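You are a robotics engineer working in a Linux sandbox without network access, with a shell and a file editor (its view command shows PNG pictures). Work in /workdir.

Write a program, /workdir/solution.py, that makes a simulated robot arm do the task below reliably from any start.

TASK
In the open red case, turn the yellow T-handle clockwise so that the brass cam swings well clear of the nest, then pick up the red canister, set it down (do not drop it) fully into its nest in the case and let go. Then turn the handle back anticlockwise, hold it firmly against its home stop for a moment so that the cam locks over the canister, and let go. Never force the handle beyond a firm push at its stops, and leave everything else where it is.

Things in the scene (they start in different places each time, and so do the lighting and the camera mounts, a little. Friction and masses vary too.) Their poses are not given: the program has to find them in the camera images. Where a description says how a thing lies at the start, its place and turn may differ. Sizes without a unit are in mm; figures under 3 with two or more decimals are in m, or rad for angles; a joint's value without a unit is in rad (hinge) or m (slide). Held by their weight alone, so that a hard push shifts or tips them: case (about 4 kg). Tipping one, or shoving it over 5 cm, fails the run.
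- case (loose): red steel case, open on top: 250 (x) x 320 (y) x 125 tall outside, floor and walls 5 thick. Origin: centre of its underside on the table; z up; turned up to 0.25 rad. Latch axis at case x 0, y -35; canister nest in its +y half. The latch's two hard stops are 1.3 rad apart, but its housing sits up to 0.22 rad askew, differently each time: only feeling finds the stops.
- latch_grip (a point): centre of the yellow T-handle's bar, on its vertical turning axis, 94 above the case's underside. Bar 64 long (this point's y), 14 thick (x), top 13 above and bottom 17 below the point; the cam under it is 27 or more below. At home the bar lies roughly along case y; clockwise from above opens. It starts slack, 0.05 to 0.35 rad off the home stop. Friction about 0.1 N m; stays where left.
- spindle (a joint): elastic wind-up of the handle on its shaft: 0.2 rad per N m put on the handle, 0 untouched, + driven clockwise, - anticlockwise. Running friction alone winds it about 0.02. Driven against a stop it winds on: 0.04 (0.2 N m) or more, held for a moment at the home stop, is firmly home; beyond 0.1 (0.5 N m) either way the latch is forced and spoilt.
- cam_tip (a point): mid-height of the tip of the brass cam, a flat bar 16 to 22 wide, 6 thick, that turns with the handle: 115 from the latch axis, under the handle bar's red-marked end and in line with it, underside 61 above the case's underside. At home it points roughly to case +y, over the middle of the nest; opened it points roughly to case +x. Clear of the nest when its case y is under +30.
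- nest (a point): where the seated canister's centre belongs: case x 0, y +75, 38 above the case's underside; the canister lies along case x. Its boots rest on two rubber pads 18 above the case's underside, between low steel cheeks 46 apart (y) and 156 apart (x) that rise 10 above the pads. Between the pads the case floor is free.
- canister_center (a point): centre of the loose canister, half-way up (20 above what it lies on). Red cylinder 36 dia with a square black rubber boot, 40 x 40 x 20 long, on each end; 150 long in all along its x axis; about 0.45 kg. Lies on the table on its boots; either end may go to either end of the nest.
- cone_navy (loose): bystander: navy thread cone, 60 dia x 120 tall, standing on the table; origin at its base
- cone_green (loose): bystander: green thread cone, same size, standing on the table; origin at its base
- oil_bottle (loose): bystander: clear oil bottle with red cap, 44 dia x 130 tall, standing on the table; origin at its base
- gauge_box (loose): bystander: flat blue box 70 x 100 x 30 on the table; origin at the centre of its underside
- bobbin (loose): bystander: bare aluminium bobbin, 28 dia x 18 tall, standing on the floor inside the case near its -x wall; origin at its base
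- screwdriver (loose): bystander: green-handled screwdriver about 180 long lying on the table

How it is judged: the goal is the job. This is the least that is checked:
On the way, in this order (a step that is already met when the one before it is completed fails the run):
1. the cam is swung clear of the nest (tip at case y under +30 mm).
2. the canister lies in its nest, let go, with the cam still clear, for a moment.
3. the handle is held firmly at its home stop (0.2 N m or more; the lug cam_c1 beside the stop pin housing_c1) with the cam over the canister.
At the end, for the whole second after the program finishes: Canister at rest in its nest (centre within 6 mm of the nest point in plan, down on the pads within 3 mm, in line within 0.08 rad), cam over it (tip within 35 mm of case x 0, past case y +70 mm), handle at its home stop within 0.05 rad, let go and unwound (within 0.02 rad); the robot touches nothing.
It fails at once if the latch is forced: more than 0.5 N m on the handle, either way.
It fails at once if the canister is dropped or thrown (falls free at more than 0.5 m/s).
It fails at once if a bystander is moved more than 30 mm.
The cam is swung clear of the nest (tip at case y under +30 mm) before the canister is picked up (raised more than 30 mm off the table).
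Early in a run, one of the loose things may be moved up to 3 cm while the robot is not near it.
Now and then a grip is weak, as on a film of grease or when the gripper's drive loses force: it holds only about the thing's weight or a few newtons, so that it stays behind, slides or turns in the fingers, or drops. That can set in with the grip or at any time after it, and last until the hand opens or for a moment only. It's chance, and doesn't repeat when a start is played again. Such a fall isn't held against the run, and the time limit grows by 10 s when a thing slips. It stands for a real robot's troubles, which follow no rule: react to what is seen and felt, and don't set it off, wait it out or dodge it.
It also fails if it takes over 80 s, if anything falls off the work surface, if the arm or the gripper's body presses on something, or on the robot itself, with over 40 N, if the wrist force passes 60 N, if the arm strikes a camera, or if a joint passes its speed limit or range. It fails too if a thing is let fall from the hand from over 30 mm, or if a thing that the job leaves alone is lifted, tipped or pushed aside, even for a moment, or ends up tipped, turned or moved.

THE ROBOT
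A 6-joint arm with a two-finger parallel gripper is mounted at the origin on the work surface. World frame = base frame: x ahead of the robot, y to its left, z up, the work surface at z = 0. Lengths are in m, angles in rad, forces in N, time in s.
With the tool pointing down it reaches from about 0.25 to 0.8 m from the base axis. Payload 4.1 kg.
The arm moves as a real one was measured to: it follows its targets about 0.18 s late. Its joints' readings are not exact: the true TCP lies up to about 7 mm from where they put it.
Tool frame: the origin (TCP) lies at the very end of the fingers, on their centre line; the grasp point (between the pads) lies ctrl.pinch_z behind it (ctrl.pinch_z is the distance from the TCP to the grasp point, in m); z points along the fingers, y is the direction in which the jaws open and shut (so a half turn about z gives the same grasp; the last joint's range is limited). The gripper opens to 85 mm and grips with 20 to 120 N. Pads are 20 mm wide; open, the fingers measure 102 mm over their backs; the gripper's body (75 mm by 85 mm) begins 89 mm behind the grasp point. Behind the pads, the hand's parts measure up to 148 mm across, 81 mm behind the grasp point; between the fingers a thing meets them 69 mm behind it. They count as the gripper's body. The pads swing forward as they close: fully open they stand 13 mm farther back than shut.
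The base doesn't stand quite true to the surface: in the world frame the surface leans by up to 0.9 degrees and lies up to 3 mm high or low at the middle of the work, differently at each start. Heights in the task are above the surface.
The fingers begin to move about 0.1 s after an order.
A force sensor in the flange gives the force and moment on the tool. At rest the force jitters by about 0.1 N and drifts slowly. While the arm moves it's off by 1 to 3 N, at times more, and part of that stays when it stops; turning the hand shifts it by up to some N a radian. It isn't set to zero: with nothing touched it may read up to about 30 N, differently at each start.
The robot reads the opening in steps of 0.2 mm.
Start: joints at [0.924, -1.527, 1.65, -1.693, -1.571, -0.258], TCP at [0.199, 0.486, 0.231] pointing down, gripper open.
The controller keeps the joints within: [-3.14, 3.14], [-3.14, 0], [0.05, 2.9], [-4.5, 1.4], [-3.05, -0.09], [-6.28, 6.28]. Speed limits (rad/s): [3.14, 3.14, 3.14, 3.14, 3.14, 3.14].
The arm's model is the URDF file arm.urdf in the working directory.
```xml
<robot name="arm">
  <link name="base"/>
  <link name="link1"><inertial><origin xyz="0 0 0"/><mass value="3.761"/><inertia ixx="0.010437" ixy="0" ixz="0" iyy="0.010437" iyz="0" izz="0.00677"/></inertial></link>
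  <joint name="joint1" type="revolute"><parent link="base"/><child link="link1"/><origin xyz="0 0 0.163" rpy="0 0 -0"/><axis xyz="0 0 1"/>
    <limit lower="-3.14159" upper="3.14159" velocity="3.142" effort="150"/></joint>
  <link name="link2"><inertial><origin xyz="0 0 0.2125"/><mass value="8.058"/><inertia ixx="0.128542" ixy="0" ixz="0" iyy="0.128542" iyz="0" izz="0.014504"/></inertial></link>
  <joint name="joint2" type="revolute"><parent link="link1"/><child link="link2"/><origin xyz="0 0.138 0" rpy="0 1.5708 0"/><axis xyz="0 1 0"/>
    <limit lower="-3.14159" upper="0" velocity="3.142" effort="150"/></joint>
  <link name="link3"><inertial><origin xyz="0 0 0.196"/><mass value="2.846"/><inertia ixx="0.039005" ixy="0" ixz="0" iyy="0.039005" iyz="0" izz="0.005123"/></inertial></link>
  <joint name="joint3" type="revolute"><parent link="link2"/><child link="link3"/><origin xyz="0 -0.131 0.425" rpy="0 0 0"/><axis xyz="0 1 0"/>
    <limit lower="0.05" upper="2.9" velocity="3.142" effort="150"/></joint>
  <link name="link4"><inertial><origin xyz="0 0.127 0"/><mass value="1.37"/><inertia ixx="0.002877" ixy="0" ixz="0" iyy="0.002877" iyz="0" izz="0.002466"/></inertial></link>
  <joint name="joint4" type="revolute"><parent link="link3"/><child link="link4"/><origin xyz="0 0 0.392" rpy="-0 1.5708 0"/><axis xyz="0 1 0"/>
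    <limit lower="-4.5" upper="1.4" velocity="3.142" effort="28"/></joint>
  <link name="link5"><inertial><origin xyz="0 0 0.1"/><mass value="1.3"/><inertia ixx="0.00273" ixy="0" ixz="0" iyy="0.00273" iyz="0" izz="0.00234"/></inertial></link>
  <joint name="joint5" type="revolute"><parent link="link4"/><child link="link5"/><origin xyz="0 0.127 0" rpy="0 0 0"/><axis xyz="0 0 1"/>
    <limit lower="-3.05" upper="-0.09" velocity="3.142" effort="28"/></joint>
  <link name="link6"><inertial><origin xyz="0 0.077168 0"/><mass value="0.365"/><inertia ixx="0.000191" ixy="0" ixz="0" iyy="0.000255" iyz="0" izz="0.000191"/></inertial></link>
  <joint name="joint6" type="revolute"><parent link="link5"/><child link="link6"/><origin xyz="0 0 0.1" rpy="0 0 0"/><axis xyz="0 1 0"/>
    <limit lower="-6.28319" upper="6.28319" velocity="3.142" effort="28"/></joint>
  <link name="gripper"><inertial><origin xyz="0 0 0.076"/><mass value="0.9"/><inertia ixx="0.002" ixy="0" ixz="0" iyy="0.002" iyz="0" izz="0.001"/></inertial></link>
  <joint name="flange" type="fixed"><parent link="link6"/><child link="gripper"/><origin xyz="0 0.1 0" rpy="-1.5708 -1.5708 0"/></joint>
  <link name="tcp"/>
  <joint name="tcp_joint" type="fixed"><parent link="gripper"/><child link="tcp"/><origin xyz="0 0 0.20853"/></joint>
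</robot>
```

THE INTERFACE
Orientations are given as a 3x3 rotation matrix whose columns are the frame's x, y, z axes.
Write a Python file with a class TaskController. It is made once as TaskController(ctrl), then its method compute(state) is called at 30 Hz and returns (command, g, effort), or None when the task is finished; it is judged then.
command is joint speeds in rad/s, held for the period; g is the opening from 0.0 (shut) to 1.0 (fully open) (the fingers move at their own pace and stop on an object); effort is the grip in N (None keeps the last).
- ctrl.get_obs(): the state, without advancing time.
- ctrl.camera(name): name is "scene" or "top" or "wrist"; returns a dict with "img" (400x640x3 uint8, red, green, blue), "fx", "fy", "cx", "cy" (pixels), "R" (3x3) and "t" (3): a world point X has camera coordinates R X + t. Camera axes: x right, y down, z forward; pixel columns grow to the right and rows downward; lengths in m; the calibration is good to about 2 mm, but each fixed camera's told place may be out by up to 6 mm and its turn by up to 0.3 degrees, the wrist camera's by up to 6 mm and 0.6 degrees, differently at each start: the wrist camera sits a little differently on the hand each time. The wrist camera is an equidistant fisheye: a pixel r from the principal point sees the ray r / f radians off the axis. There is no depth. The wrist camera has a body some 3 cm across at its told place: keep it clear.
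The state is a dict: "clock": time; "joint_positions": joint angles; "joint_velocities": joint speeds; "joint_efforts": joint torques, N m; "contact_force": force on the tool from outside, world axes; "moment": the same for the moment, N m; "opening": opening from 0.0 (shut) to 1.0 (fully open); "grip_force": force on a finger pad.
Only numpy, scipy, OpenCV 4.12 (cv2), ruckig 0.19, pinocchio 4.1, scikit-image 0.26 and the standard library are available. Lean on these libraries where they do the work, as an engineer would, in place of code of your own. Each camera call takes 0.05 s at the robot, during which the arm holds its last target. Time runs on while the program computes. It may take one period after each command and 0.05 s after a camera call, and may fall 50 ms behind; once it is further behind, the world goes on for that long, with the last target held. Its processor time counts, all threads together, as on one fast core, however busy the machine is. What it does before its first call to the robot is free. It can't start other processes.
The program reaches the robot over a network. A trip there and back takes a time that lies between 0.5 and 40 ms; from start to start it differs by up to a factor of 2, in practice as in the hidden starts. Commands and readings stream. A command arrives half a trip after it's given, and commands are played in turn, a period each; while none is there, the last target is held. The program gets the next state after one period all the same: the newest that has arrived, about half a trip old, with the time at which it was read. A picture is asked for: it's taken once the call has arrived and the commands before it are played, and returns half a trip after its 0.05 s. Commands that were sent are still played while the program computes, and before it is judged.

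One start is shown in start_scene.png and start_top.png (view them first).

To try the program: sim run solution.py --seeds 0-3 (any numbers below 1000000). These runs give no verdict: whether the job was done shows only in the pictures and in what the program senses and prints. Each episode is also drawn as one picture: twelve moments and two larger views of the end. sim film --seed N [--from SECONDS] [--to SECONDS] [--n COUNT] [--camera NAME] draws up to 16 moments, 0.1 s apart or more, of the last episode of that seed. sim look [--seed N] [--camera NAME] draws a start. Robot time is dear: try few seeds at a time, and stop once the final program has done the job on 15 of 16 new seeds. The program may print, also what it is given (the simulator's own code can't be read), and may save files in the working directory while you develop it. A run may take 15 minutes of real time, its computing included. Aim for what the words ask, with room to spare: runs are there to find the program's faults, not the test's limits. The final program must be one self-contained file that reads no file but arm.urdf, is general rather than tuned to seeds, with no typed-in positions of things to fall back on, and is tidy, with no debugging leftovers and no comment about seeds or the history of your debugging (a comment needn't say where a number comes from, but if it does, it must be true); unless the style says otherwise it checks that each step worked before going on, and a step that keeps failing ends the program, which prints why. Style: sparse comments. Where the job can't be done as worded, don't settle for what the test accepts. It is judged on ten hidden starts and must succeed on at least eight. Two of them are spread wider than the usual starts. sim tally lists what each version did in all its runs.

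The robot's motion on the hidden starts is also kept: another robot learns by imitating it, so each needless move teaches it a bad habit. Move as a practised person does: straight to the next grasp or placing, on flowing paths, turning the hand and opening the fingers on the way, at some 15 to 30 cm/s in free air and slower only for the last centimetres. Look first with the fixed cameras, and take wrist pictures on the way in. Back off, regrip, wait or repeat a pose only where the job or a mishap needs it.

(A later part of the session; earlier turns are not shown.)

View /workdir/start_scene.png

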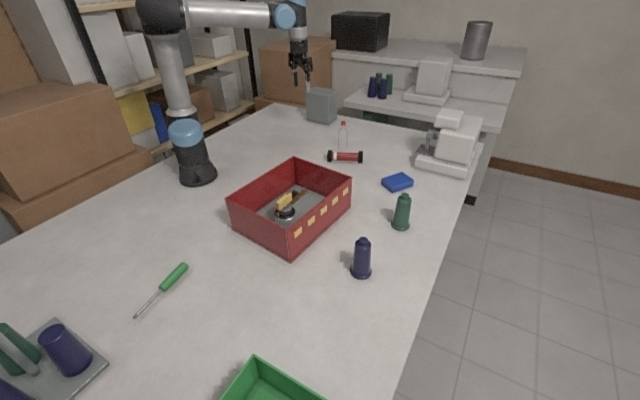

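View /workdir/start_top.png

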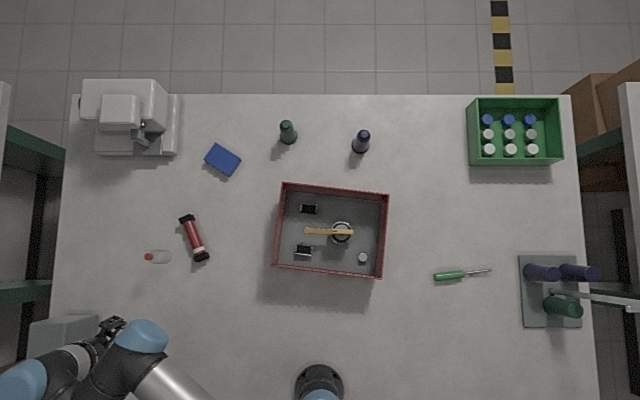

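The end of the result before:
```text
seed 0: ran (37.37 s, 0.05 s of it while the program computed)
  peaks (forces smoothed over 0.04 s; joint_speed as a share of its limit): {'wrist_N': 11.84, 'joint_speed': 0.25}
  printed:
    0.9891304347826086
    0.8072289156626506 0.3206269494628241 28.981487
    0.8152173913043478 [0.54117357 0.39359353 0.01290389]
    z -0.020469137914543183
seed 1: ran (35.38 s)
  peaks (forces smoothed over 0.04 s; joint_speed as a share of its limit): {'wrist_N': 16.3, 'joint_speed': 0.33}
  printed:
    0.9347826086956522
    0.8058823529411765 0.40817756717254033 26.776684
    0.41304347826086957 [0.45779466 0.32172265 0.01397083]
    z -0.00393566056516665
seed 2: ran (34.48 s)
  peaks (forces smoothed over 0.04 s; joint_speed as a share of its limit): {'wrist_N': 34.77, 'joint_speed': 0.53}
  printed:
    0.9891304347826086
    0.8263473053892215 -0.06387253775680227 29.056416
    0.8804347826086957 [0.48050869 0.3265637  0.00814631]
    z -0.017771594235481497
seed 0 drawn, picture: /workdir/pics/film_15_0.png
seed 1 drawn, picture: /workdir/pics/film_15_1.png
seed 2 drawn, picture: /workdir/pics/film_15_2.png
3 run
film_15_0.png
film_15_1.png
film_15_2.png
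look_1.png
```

```bash
cd /workdir; python -c "import matplotlib" ; cat > dev/t2.py <<'E'
from ut import *
for k in (0,1,2):
    log,pics=pickle.load(open(f'dev/p{k}.pkl','rb'))
    ims=[]
    for n,tag,sh,st in pics[2:]:
        im=sh['img'][...,::-1].copy();cv2.putText(im,tag,(5,20),0,.7,(0,255,255),2);ims.append(im)
    tile(ims,3,f'dev/m{k}.png')
E
python dev/t2.py
```

View /workdir/dev/m0.png

View /workdir/dev/m1.png

```text
Traceback (most recent call last):
  File "<string>", line 1, in <module>
    import matplotlib
ModuleNotFoundError: No module named 'matplotlib'
```

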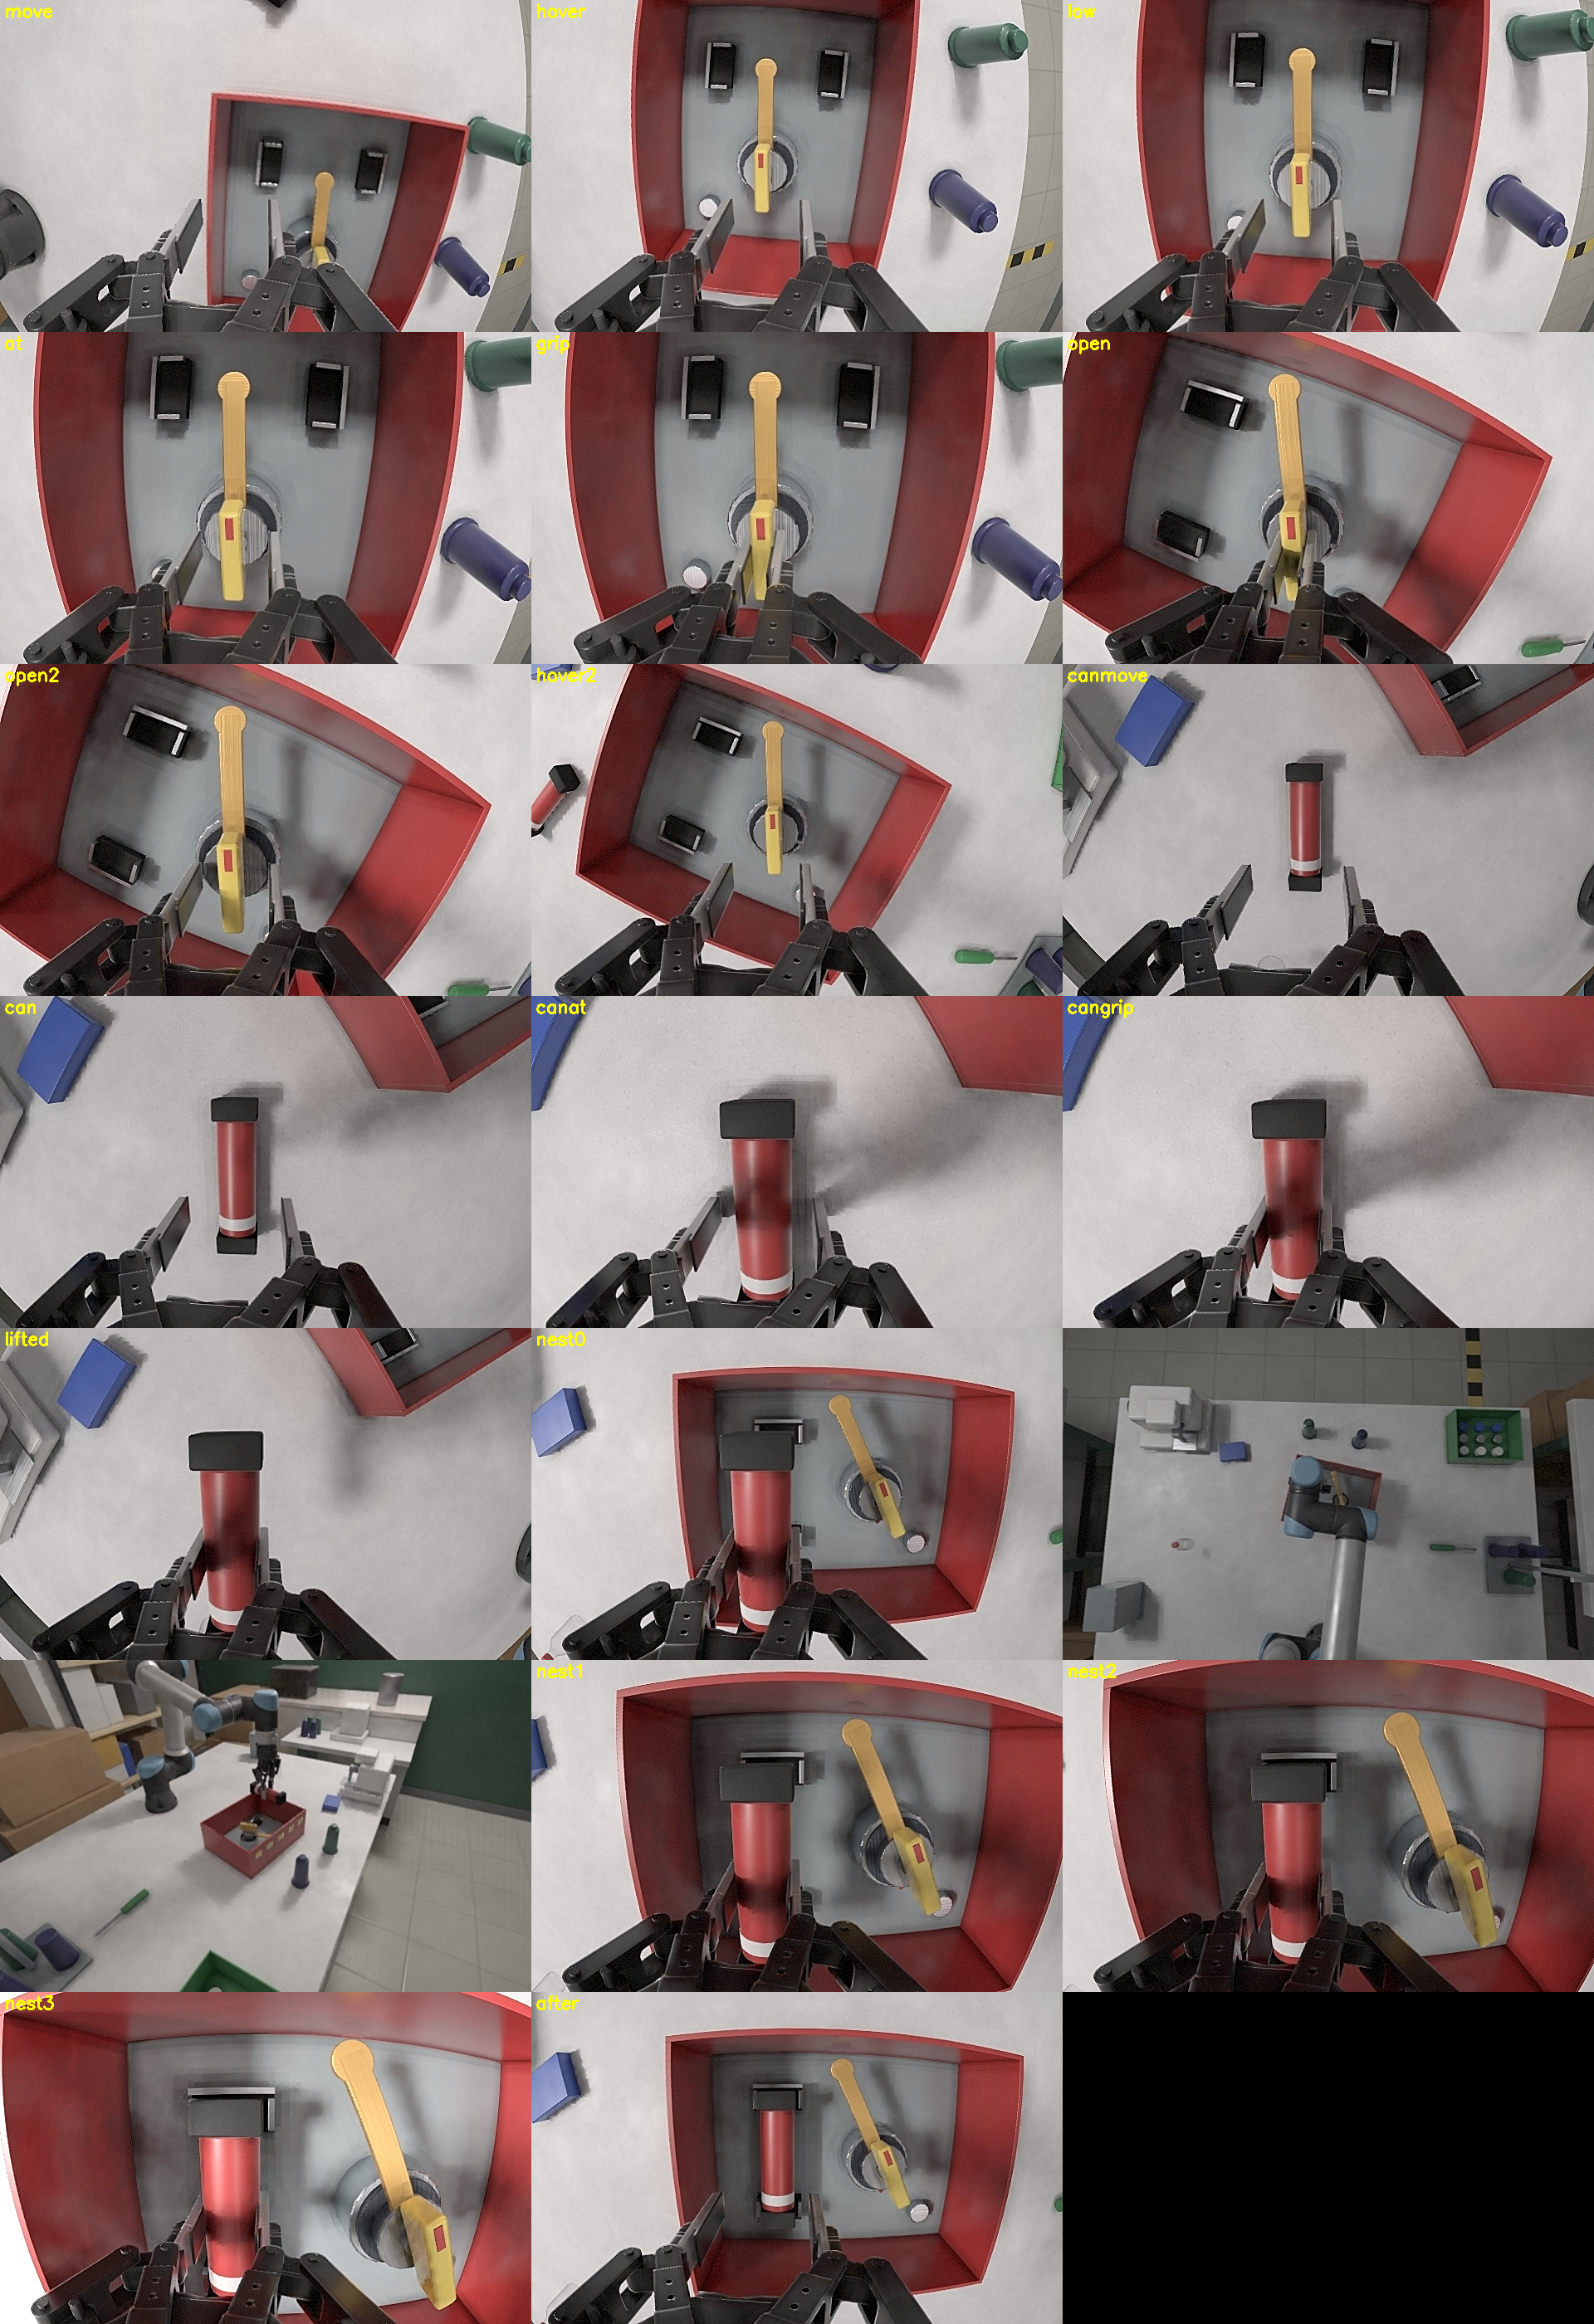

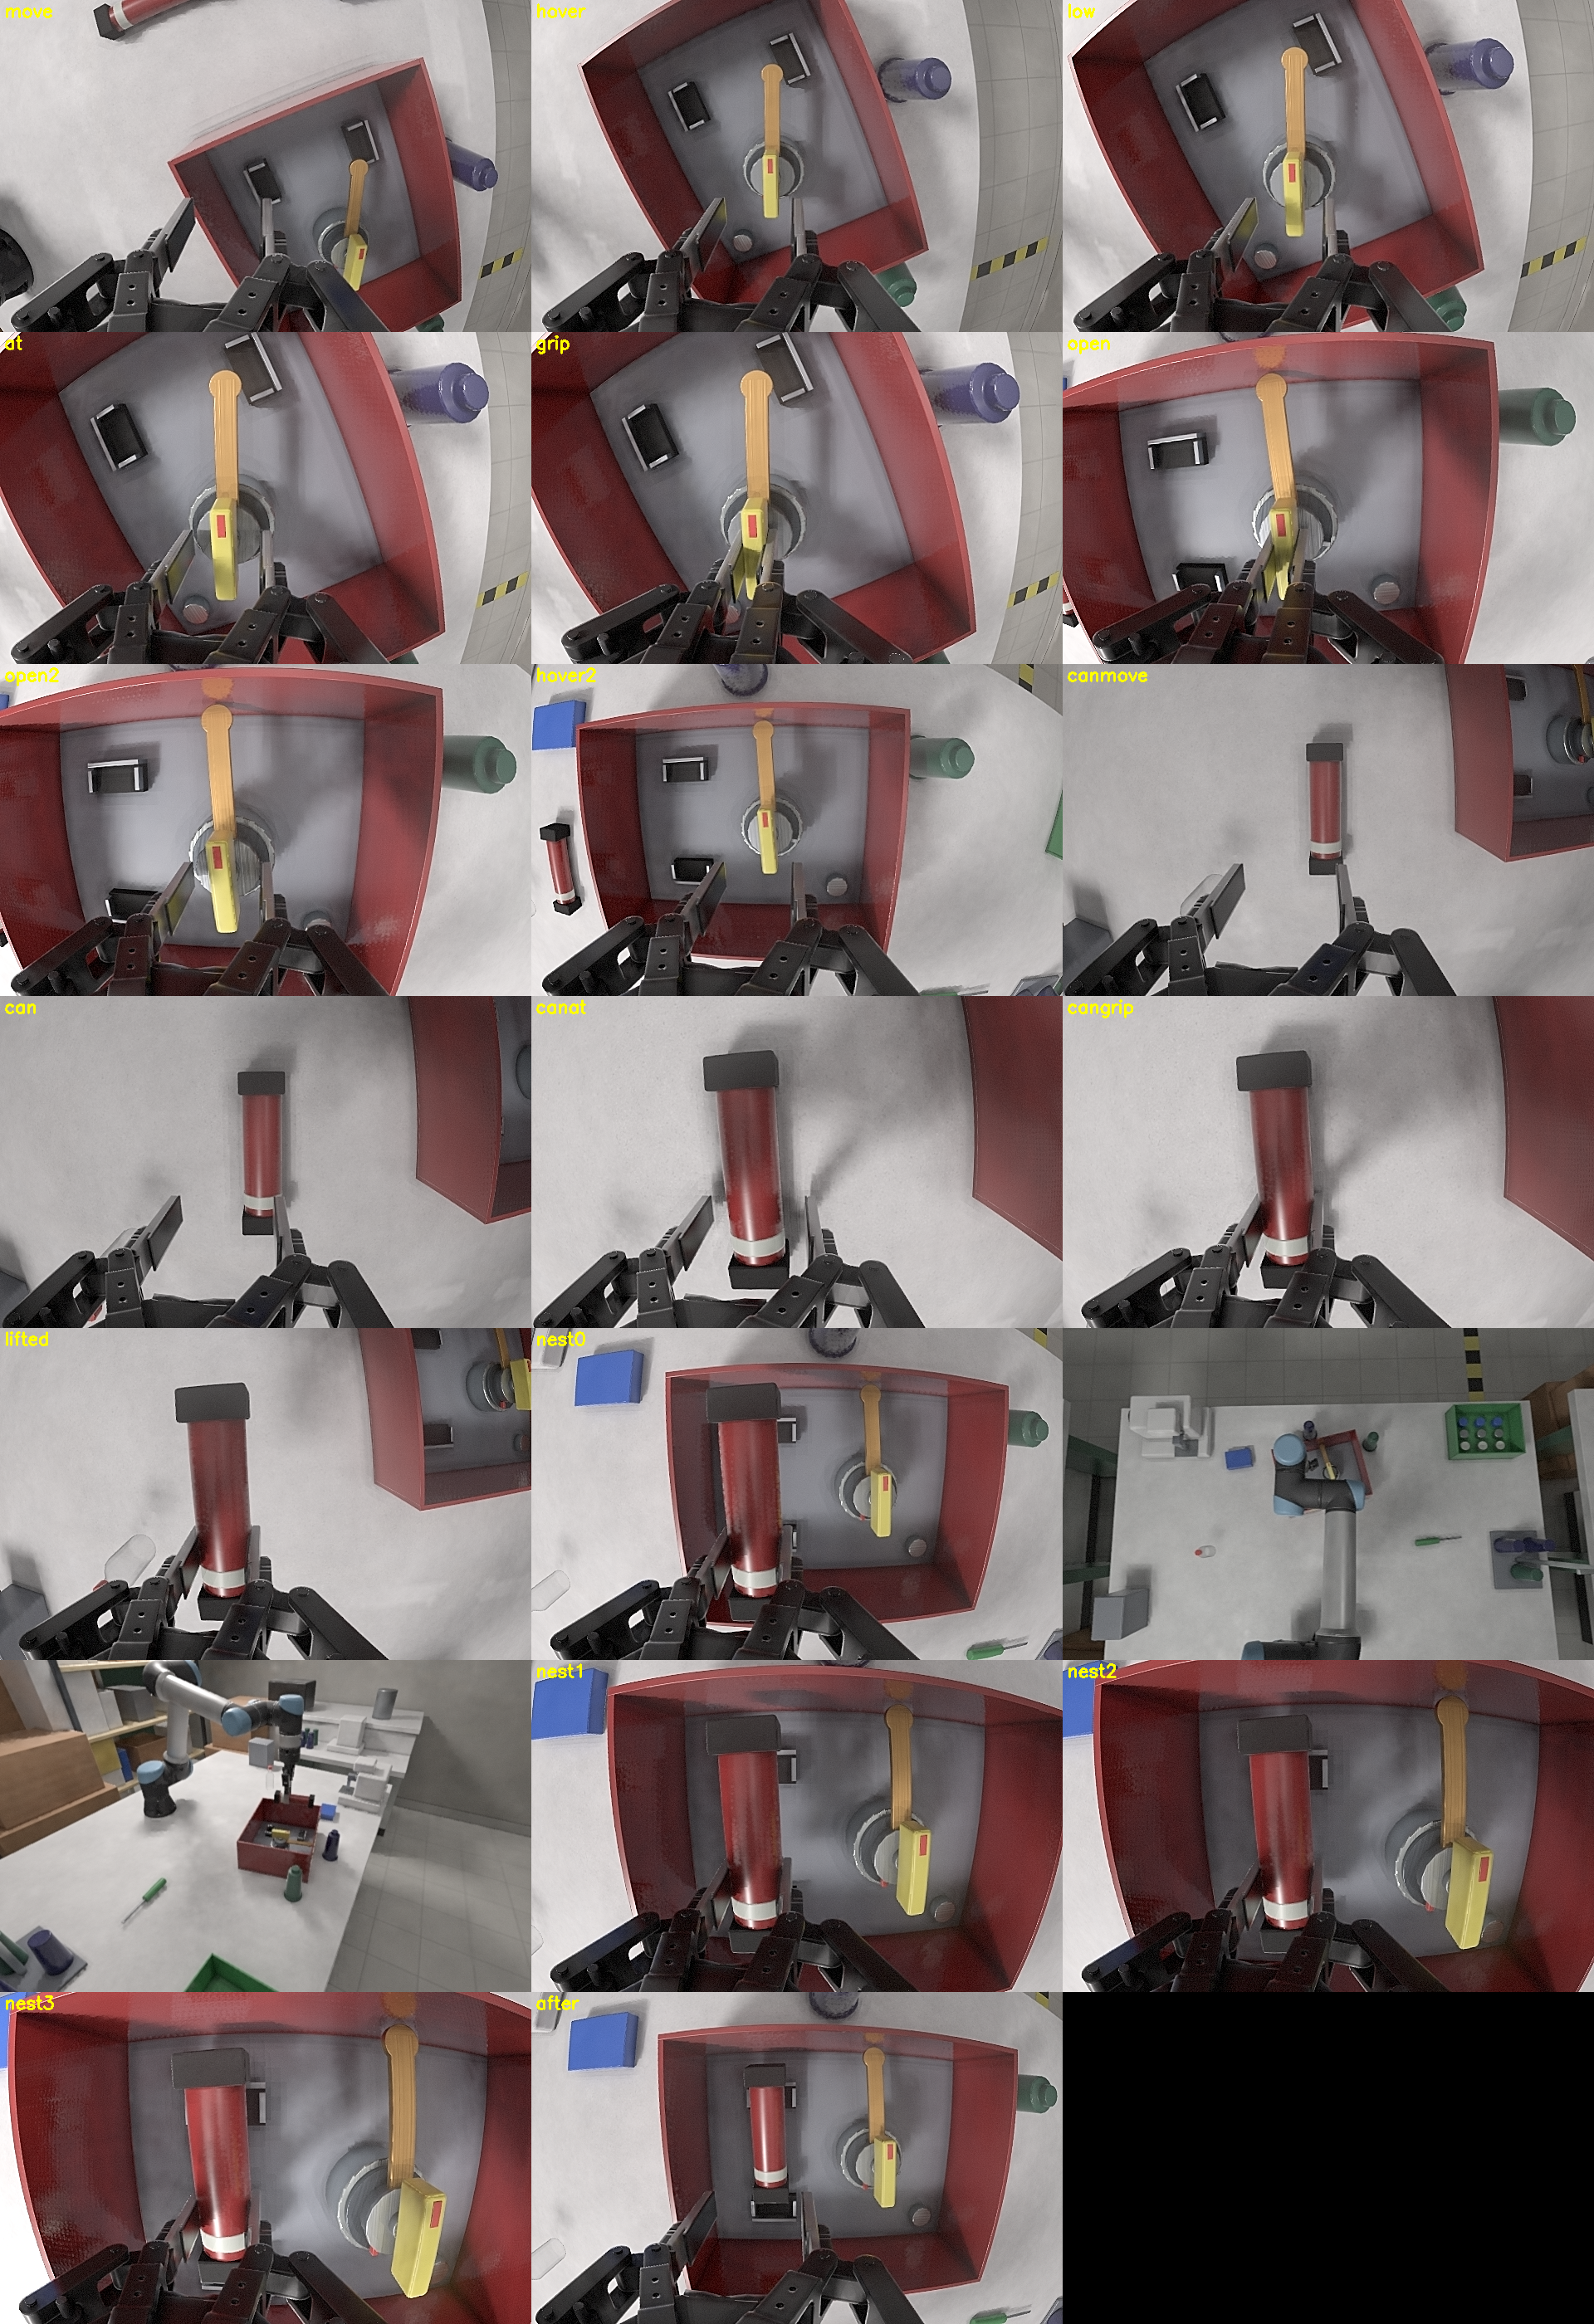

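```bash
cd /workdir; cat >> dev/ut.py <<'E'
def plot(t,series,w=1500,h=190,tags=None):
    ims=[]
    for name,ys in series:
        ys=np.array(ys,float).reshape(len(t),-1);im=np.full((h,w,3),255,'u1');lo,hi=np.nanmin(ys),np.nanmax(ys);hi+=1e-9
        X=(t-t[0])/(t[-1]-t[0])*(w-70)+65
        for s in np.arange(np.ceil(t[0]),t[-1]):
            x=int((s-t[0])/(t[-1]-t[0])*(w-70)+65);cv2.line(im,(x,0),(x,h),(225,)*3);cv2.putText(im,'%d'%s,(x,h-2),0,.35,(0,0,0))
        for v in np.linspace(lo,hi,5):
            y=int(h-12-(v-lo)/(hi-lo)*(h-24));cv2.line(im,(60,y),(w,y),(225,)*3);cv2.putText(im,'%.3f'%v,(0,y+4),0,.4,(0,0,0))
        for k in range(ys.shape[1]):
            cv2.polylines(im,[np.int32(np.c_[X,h-12-(ys[:,k]-lo)/(hi-lo)*(h-24)])],False,[(0,0,220),(0,150,0),(220,0,0),(0,0,0)][k%4],1,cv2.LINE_AA)
        cv2.putText(im,name,(70,14),0,.5,(0,0,0));ims.append(im)
    return np.vstack(ims)
E
cat > dev/t3.py <<'E'
from ut import *
out=[]
for k in (0,2):
    log,pics=pickle.load(open(f'dev/p{k}.pkl','rb'))
    A=lambda n:np.array([l[n] for l in log])
    t=A('clock');T=[fk(q) for q in A('joint_positions')];C=[fk(q) for q in A('qc')]
    yaw=lambda L:np.array([np.arctan2(x.rotation[1,0],x.rotation[0,0]) for x in L])
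    F=A('contact_force');M=A('moment')
    out.append(plot(t,[('F',F-F[0]),('Mxy',(M-M[0])[:,:2]),('Mz',(M-M[0])[:,2]),('yaw',np.c_[yaw(T),yaw(C)]),('open/grip',np.c_[A('opening')*85,A('grip_force')])],h=170))
    if k==0:
        tg=A('tag');i=np.where(tg=='hold')[0][0]
        for j in range(i-12,i+25): print('%.3f %s yaw %.4f cmd %.4f Mz %.3f'%(t[j],tg[j],yaw(T)[j],yaw(C)[j],M[j,2]-M[np.where(tg=='close')[0][0],2]),F[j]-F[0],'%.1f'%(log[j]['opening']*85))
        print((A('qc')-A('joint_positions'))[-1]*1000)
        i=np.argmax(np.diff(t[10:]))+10
        i=[j for j in range(10,len(t)) if t[j]-t[j-1]>.05][0]
        for j in range(i-3,i+14): print('%.3f'%t[j],(T[j].translation-T[j-1].translation)/(t[j]-t[j-1])*1000,(C[j].translation-T[j].translation)*1000,log[j]['joint_velocities'][0])
cv2.imwrite('dev/m.png',np.vstack(out))
E
python dev/t3.py
cat > dev/t4.py <<'E'
from ut import *
import vis as V
for k in (0,1,2):
    log,pics=pickle.load(open(f'dev/p{k}.pkl','rb'))
    top=V.View(pics[0][2],False);case,_=V.find_case(top);print('top',vec(case))
    w=V.View(pics[1][2],True);T=fk(pics[1][3]['joint_positions'])
    p=V.search(w,V.pad_edges,T,.009);p,_=V.fit([w],V.pad_edges,p,[.004]*3+[.006]*3,T,reaches=(4,3,2,2))
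    mount=p.inverse()*w.pose;nom=T.inverse()*w.pose;print('mount',vec(T.inverse()*p))
    ims=[]
    for n,tag,sh,st in pics[2:]:
        if n!='wrist' or 'can' in tag or tag=='lifted':continue
        v=V.View(sh,True);v.pose=v.pose*nom.inverse()*mount
        t=time.process_time()
        c=V.search(v,V.case_edges,case,.035,.06);t1=time.process_time();c,s=V.fit([v],V.case_edges,c,[.02,.02,.01,.015,.015,.1],case)
        print('%7s'%tag,V.apply(c,V.GRIP)*1000,V.apply(c,V.NEST)*1000,vec(c)[3:],'%.2f'%s,np.array(V.handle_angle(v,c)),'%.3f %.3f'%(t1-t,time.process_time()-t1))
        if tag in('move','hover','open2','nest1'):ims.append(draw(V,sh['img'],v,[(V.case_edges,c)],1.5))
    if k==2:tile(ims,2,'dev/z.png')
E
python dev/t4.py
```

View /workdir/dev/m.png

View /workdir/dev/z.png

```text
11.008 feel yaw 0.2438 cmd 0.2118 Mz 0.097 [-6.66  1.47  8.16] 12.1
11.042 feel yaw 0.2388 cmd 0.2068 Mz 0.095 [-6.75  1.85  8.07] 12.1
11.075 feel yaw 0.2338 cmd 0.2018 Mz 0.098 [-6.58  1.79  8.29] 12.1
11.108 feel yaw 0.2288 cmd 0.1968 Mz 0.099 [-7.35  2.08  8.34] 12.1
11.142 feel yaw 0.2238 cmd 0.1918 Mz 0.098 [-6.92  2.09  7.75] 12.1
11.175 feel yaw 0.2188 cmd 0.1868 Mz 0.096 [-6.93  2.18  8.  ] 12.1
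11.208 feel yaw 0.2138 cmd 0.1818 Mz 0.109 [-6.71  1.76  8.42] 12.1
11.242 feel yaw 0.2088 cmd 0.1768 Mz 0.127 [-7.12  1.77  8.4 ] 12.1
11.275 feel yaw 0.2038 cmd 0.1718 Mz 0.142 [-7.13  2.54  8.68] 12.1
11.308 feel yaw 0.1989 cmd 0.1668 Mz 0.156 [-7.16  1.9   8.67] 12.1
11.342 feel yaw 0.1939 cmd 0.1618 Mz 0.172 [-7.31  1.99  8.04] 12.1
11.375 feel yaw 0.1889 cmd 0.1568 Mz 0.178 [-7.22  1.45  8.19] 12.1
11.408 hold yaw 0.1839 cmd 0.1520 Mz 0.201 [-7.07  1.86  8.78] 12.1
11.442 hold yaw 0.1789 cmd 0.1483 Mz 0.216 [-7.16  1.75  8.4 ] 12.1
11.475 hold yaw 0.1739 cmd 0.1468 Mz 0.224 [-7.5   1.75  8.62] 12.1
11.508 hold yaw 0.1690 cmd 0.1478 Mz 0.238 [-7.27  1.97  8.42] 12.1
11.542 hold yaw 0.1643 cmd 0.1504 Mz 0.244 [-7.09  1.63  8.5 ] 12.1
11.575 hold yaw 0.1601 cmd 0.1535 Mz 0.267 [-7.05  1.79  8.23] 12.1
11.608 hold yaw 0.1568 cmd 0.1558 Mz 0.270 [-7.48  2.35  8.16] 12.1
11.642 hold yaw 0.1548 cmd 0.1567 Mz 0.271 [-7.36  2.4   8.1 ] 12.1
11.675 hold yaw 0.1539 cmd 0.1568 Mz 0.282 [-7.54  1.85  8.32] 12.1
11.708 hold yaw 0.1540 cmd 0.1568 Mz 0.270 [-7.18  1.97  8.37] 12.1
11.742 hold yaw 0.1545 cmd 0.1568 Mz 0.281 [-7.37  2.08  8.43] 12.1
11.775 hold yaw 0.1550 cmd 0.1568 Mz 0.271 [-7.19  2.19  8.4 ] 12.1
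11.808 hold yaw 0.1556 cmd 0.1568 Mz 0.277 [-7.01  1.79  8.36] 12.1
11.842 hold yaw 0.1560 cmd 0.1568 Mz 0.274 [-7.06  2.02  8.23] 12.1
11.875 hold yaw 0.1564 cmd 0.1568 Mz 0.260 [-6.92  2.05  8.47] 12.1
11.908 hold yaw 0.1566 cmd 0.1568 Mz 0.265 [-7.05  2.23  8.31] 12.1
11.942 hold yaw 0.1568 cmd 0.1568 Mz 0.264 [-7.07  1.87  8.39] 12.1
11.975 hold yaw 0.1569 cmd 0.1568 Mz 0.263 [-6.85  2.01  8.5 ] 12.1
12.008 hold yaw 0.1570 cmd 0.1568 Mz 0.268 [-7.09  1.92  8.51] 12.1
12.042 hold yaw 0.1571 cmd 0.1568 Mz 0.267 [-7.2   1.77  8.28] 12.1
12.075 hold yaw 0.1572 cmd 0.1568 Mz 0.265 [-7.13  1.95  8.18] 12.1
12.108 hold yaw 0.1572 cmd 0.1568 Mz 0.269 [-7.09  2.1   8.22] 12.1
12.142 hold yaw 0.1572 cmd 0.1568 Mz 0.267 [-7.05  2.04  8.3 ] 12.1
12.175 hold yaw 0.1572 cmd 0.1568 Mz 0.259 [-7.02  2.17  8.37] 12.1
12.208 hold yaw 0.1572 cmd 0.1568 Mz 0.266 [-6.95  2.01  8.21] 12.1
[ 0.   -0.07 -0.2   0.4  -0.    0.  ]
2.108 [ 160.18 -250.23    0.23] [ 33.14 -53.59  -0.16] -0.5373265361872989
2.142 [ 159.75 -249.41    0.32] [ 33.15 -53.59  -0.17] -0.525558265958566
2.175 [ 160.08 -250.25    0.34] [ 33.16 -53.59  -0.18] -0.5146548048039274
2.267 [ 154.33 -242.41   -0.01] [ 24.35 -39.69  -0.18] -0.40955561493639026
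2.300 [ 118.2  -193.     -2.24] [ 25.76 -41.6   -0.11] -0.3384661968915482
2.333 [ 107.13 -174.27   -1.13] [ 27.53 -44.11  -0.07] -0.32796860238833075
2.367 [ 112.87 -178.83    0.58] [ 28.99 -46.3   -0.09] -0.3417350563981823
2.400 [ 123.79 -192.8     1.33] [ 29.89 -47.71  -0.13] -0.3581345301726263
2.433 [ 133.59 -206.2     1.67] [ 30.12 -48.14  -0.19] -0.3737193846413648
2.467 [ 140.45 -216.64    1.39] [ 29.66 -47.5   -0.23] -0.37996908097519705
2.500 [ 144.91 -224.1     0.96] [ 28.51 -45.77  -0.27] -0.37987696977947
2.533 [ 145.3  -226.45    0.06] [ 26.78 -43.08  -0.27] -0.37116038001758916
2.567 [ 143.16 -223.26    0.02] [ 24.53 -39.58  -0.27] -0.3552432467835077
2.600 [ 137.77 -216.02   -0.26] [ 21.91 -35.45  -0.26] -0.33083769994145906
2.633 [ 128.37 -203.41   -0.93] [ 19.04 -30.86  -0.23] -0.3016822358321401
2.667 [ 116.81 -186.42   -1.42] [ 16.02 -26.01  -0.18] -0.26875906131420535
2.700 [ 104.37 -167.46   -1.48] [ 13.03 -21.2   -0.13] -0.23433354200800643
top [ 548.95  -14.64    3.03    0.88    1.49 -205.89]
mount [-3.54  2.41 -1.75 -2.22  2.35  1.98]
   move [508.29 -46.91 105.38] [534.14  60.75  50.83] [   6.53  -56.66 -207.89] 0.55 [ 0.13 25.93] 0.182 0.048
  hover [529.56 -50.41  85.41] [552.07  57.96  30.77] [  13.25    8.36 -209.67] 0.83 [-0.06 29.05] 0.110 0.050
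    low [529.69 -50.59  85.41] [552.14  57.81  30.81] [  13.74    9.83 -209.83] 0.80 [-0.07 28.41] 0.062 0.048
     at [529.91 -50.78  85.6 ] [552.28  57.64  31.  ] [  13.92   10.92 -209.61] 0.82 [-0.07 27.98] 0.035 0.048
   grip [529.95 -50.65  85.61] [552.36  57.75  31.  ] [  13.87   11.91 -210.44] 0.78 [-0.07 28.04] 0.046 0.035
   open [529.63 -48.18  86.97] [551.9   59.58  31.04] [   2.18   15.57 -211.74] 0.84 [ 1.14 28.55] 0.098 0.061
  open2 [529.44 -49.12  86.46] [551.69  58.97  31.16] [   7.58   11.64 -209.25] 0.79 [ 1.13 28.31] 0.110 0.060
 hover2 [547.74 -40.34 106.32] [569.55  65.76  47.12] [ -27.17   23.46 -213.54] 0.42 [ 1.2  23.42] 0.136 0.048
  nest0 [528.4  -50.65  85.95] [550.64  57.37  30.52] [   6.58   13.14 -210.06] 0.77 [ 1.13 28.58] 0.127 0.046
  nest1 [557.69 -56.58  86.15] [580.03  51.46  30.79] [   6.88   10.43 -209.43] 0.70 [ 0.94 22.52] 0.115 0.047
  nest2 [528.33 -44.38  92.29] [550.68  63.48  36.59] [   4.32   15.22 -212.17] 0.52 [ 1.19 27.66] 0.077 0.047
  nest3 [528.19 -44.94  90.87] [550.72  62.9   35.19] [   4.23   13.   -212.76] 0.52 [ 1.18 28.7 ] 0.060 0.276
  after [528.35 -50.79  85.98] [550.54  57.36  30.78] [   8.7    13.44 -209.56] 0.77 [ 1.13 28.93] 0.148 0.033
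top [633.12  34.95   0.27   0.53   0.87 225.45]
mount [-1.82 -2.68 -3.69  2.36  2.38 -3.88]
   move [640.44 -10.15  84.84] [615.14  96.88  28.79] [ -3.61  26.45 218.55] 0.83 [ 0.41 24.91] 0.125 0.032
  hover [641.26  -8.98  85.32] [615.85  98.19  29.61] [ -0.65  28.22 218.56] 0.81 [ 0.41 26.78] 0.049 0.032
    low [641.63  -8.62  85.39] [616.21  98.51  29.61] [ -1.42  29.22 218.18] 0.82 [ 0.41 27.33] 0.061 0.033
     at [641.97  -8.56  85.53] [616.53  98.55  29.71] [ -1.87  29.45 218.22] 0.84 [ 0.4  27.49] 0.048 0.032
   grip [641.93  -8.31  85.55] [616.52  98.7   29.52] [ -3.83  30.71 217.39] 0.82 [ 0.41 27.49] 0.033 0.031
   open [641.91  -9.23  85.09] [616.01  98.54  30.79] [ 11.54  33.09 220.08] 0.82 [ 1.5  27.66] 0.065 0.032
  open2 [641.98  -8.84  85.38] [615.97  98.76  30.79] [  8.88  33.08 221.26] 0.83 [ 1.5  27.54] 0.111 0.033
 hover2 [641.09  -8.66  85.07] [615.31  99.01  30.49] [  9.42  30.17 220.62] 0.86 [ 1.5  26.91] 0.082 0.032
  nest0 [640.39  -9.15  85.24] [614.8   98.1   29.74] [  1.16  29.36 219.5 ] 0.80 [ 1.51 24.71] 0.074 0.024
  nest1 [641.01  -7.87  85.42] [615.27  98.93  29.13] [ -7.02  36.38 217.59] 0.76 [ 1.52 24.7 ] 0.172 0.033
  nest2 [641.3   -9.63  85.89] [615.34  97.68  30.68] [  3.21  34.13 220.46] 0.70 [ 1.51 24.79] 0.110 0.031
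  nest3 [640.23  -9.51  85.44] [614.84  97.79  29.96] [  1.83  25.47 219.67] 0.70 [ 1.51 28.07] 0.108 0.032
  after [640.52  -9.08  85.14] [614.9   98.1   29.51] [ -0.05  29.79 219.67] 0.83 [ 1.51 26.92] 0.098 0.034
top [ 549.18  -94.23    3.79    0.28    1.33 -249.76]
mount [-2.3   3.04 -5.25  4.12 -0.28 -2.24]
   move [ 530.35 -129.94   85.84] [556.37 -22.65  30.63] [   8.82   13.59 -245.23] 0.84 [ 0.32 30.58] 0.084 0.032
  hover [ 531.17 -128.92   87.76] [556.81 -21.36  32.9 ] [  12.89   20.86 -245.12] 0.81 [ 0.32 28.98] 0.048 0.032
    low [ 531.63 -129.07   87.85] [557.29 -21.53  32.97] [  12.72   21.14 -245.48] 0.85 [ 0.32 28.58] 0.059 0.033
     at [ 532.17 -129.25   87.9 ] [557.78 -21.71  32.99] [  12.57   22.56 -245.68] 0.87 [ 0.32 28.5 ] 0.034 0.032
   grip [ 532.12 -129.27   87.89] [557.74 -21.77  32.91] [  12.03   22.95 -246.12] 0.81 [ 0.32 28.51] 0.046 0.033
   open [ 531.76 -127.95   88.75] [557.6  -20.35  34.07] [  14.22   18.02 -245.49] 0.86 [ 1.37 28.86] 0.063 0.032
  open2 [ 531.71 -128.5    88.43] [557.53 -20.71  34.12] [  17.47   17.11 -244.6 ] 0.83 [ 1.37 28.75] 0.066 0.033
 hover2 [ 531.35 -128.17   87.82] [557.29 -20.27  33.78] [  19.81   16.43 -245.16] 0.86 [ 1.36 29.02] 0.094 0.032
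  nest0 [ 530.91 -128.69   87.14] [556.7  -21.18  32.25] [  12.16   17.18 -244.67] 0.88 [ 1.37 29.46] 0.096 0.034
  nest1 [ 531.41 -128.52   87.51] [557.21 -21.17  32.3 ] [   9.49   18.85 -245.81] 0.87 [ 1.38 29.02] 0.110 0.034
  nest2 [ 530.53 -124.75   92.77] [556.56 -17.18  38.11] [  13.87   13.86 -245.11] 0.44 [ 1.4  28.27] 0.336 0.016
  nest3 [ 532.55 -113.45   99.57] [558.48  -6.89  42.93] [  -3.57   19.56 -248.4 ] 0.52 [ 1.49 28.08] 0.035 0.027
  after [ 530.94 -128.8    87.27] [556.78 -21.27  32.46] [  12.84   16.8  -244.95] 0.85 [ 1.37 29.7 ] 0.112 0.045
```

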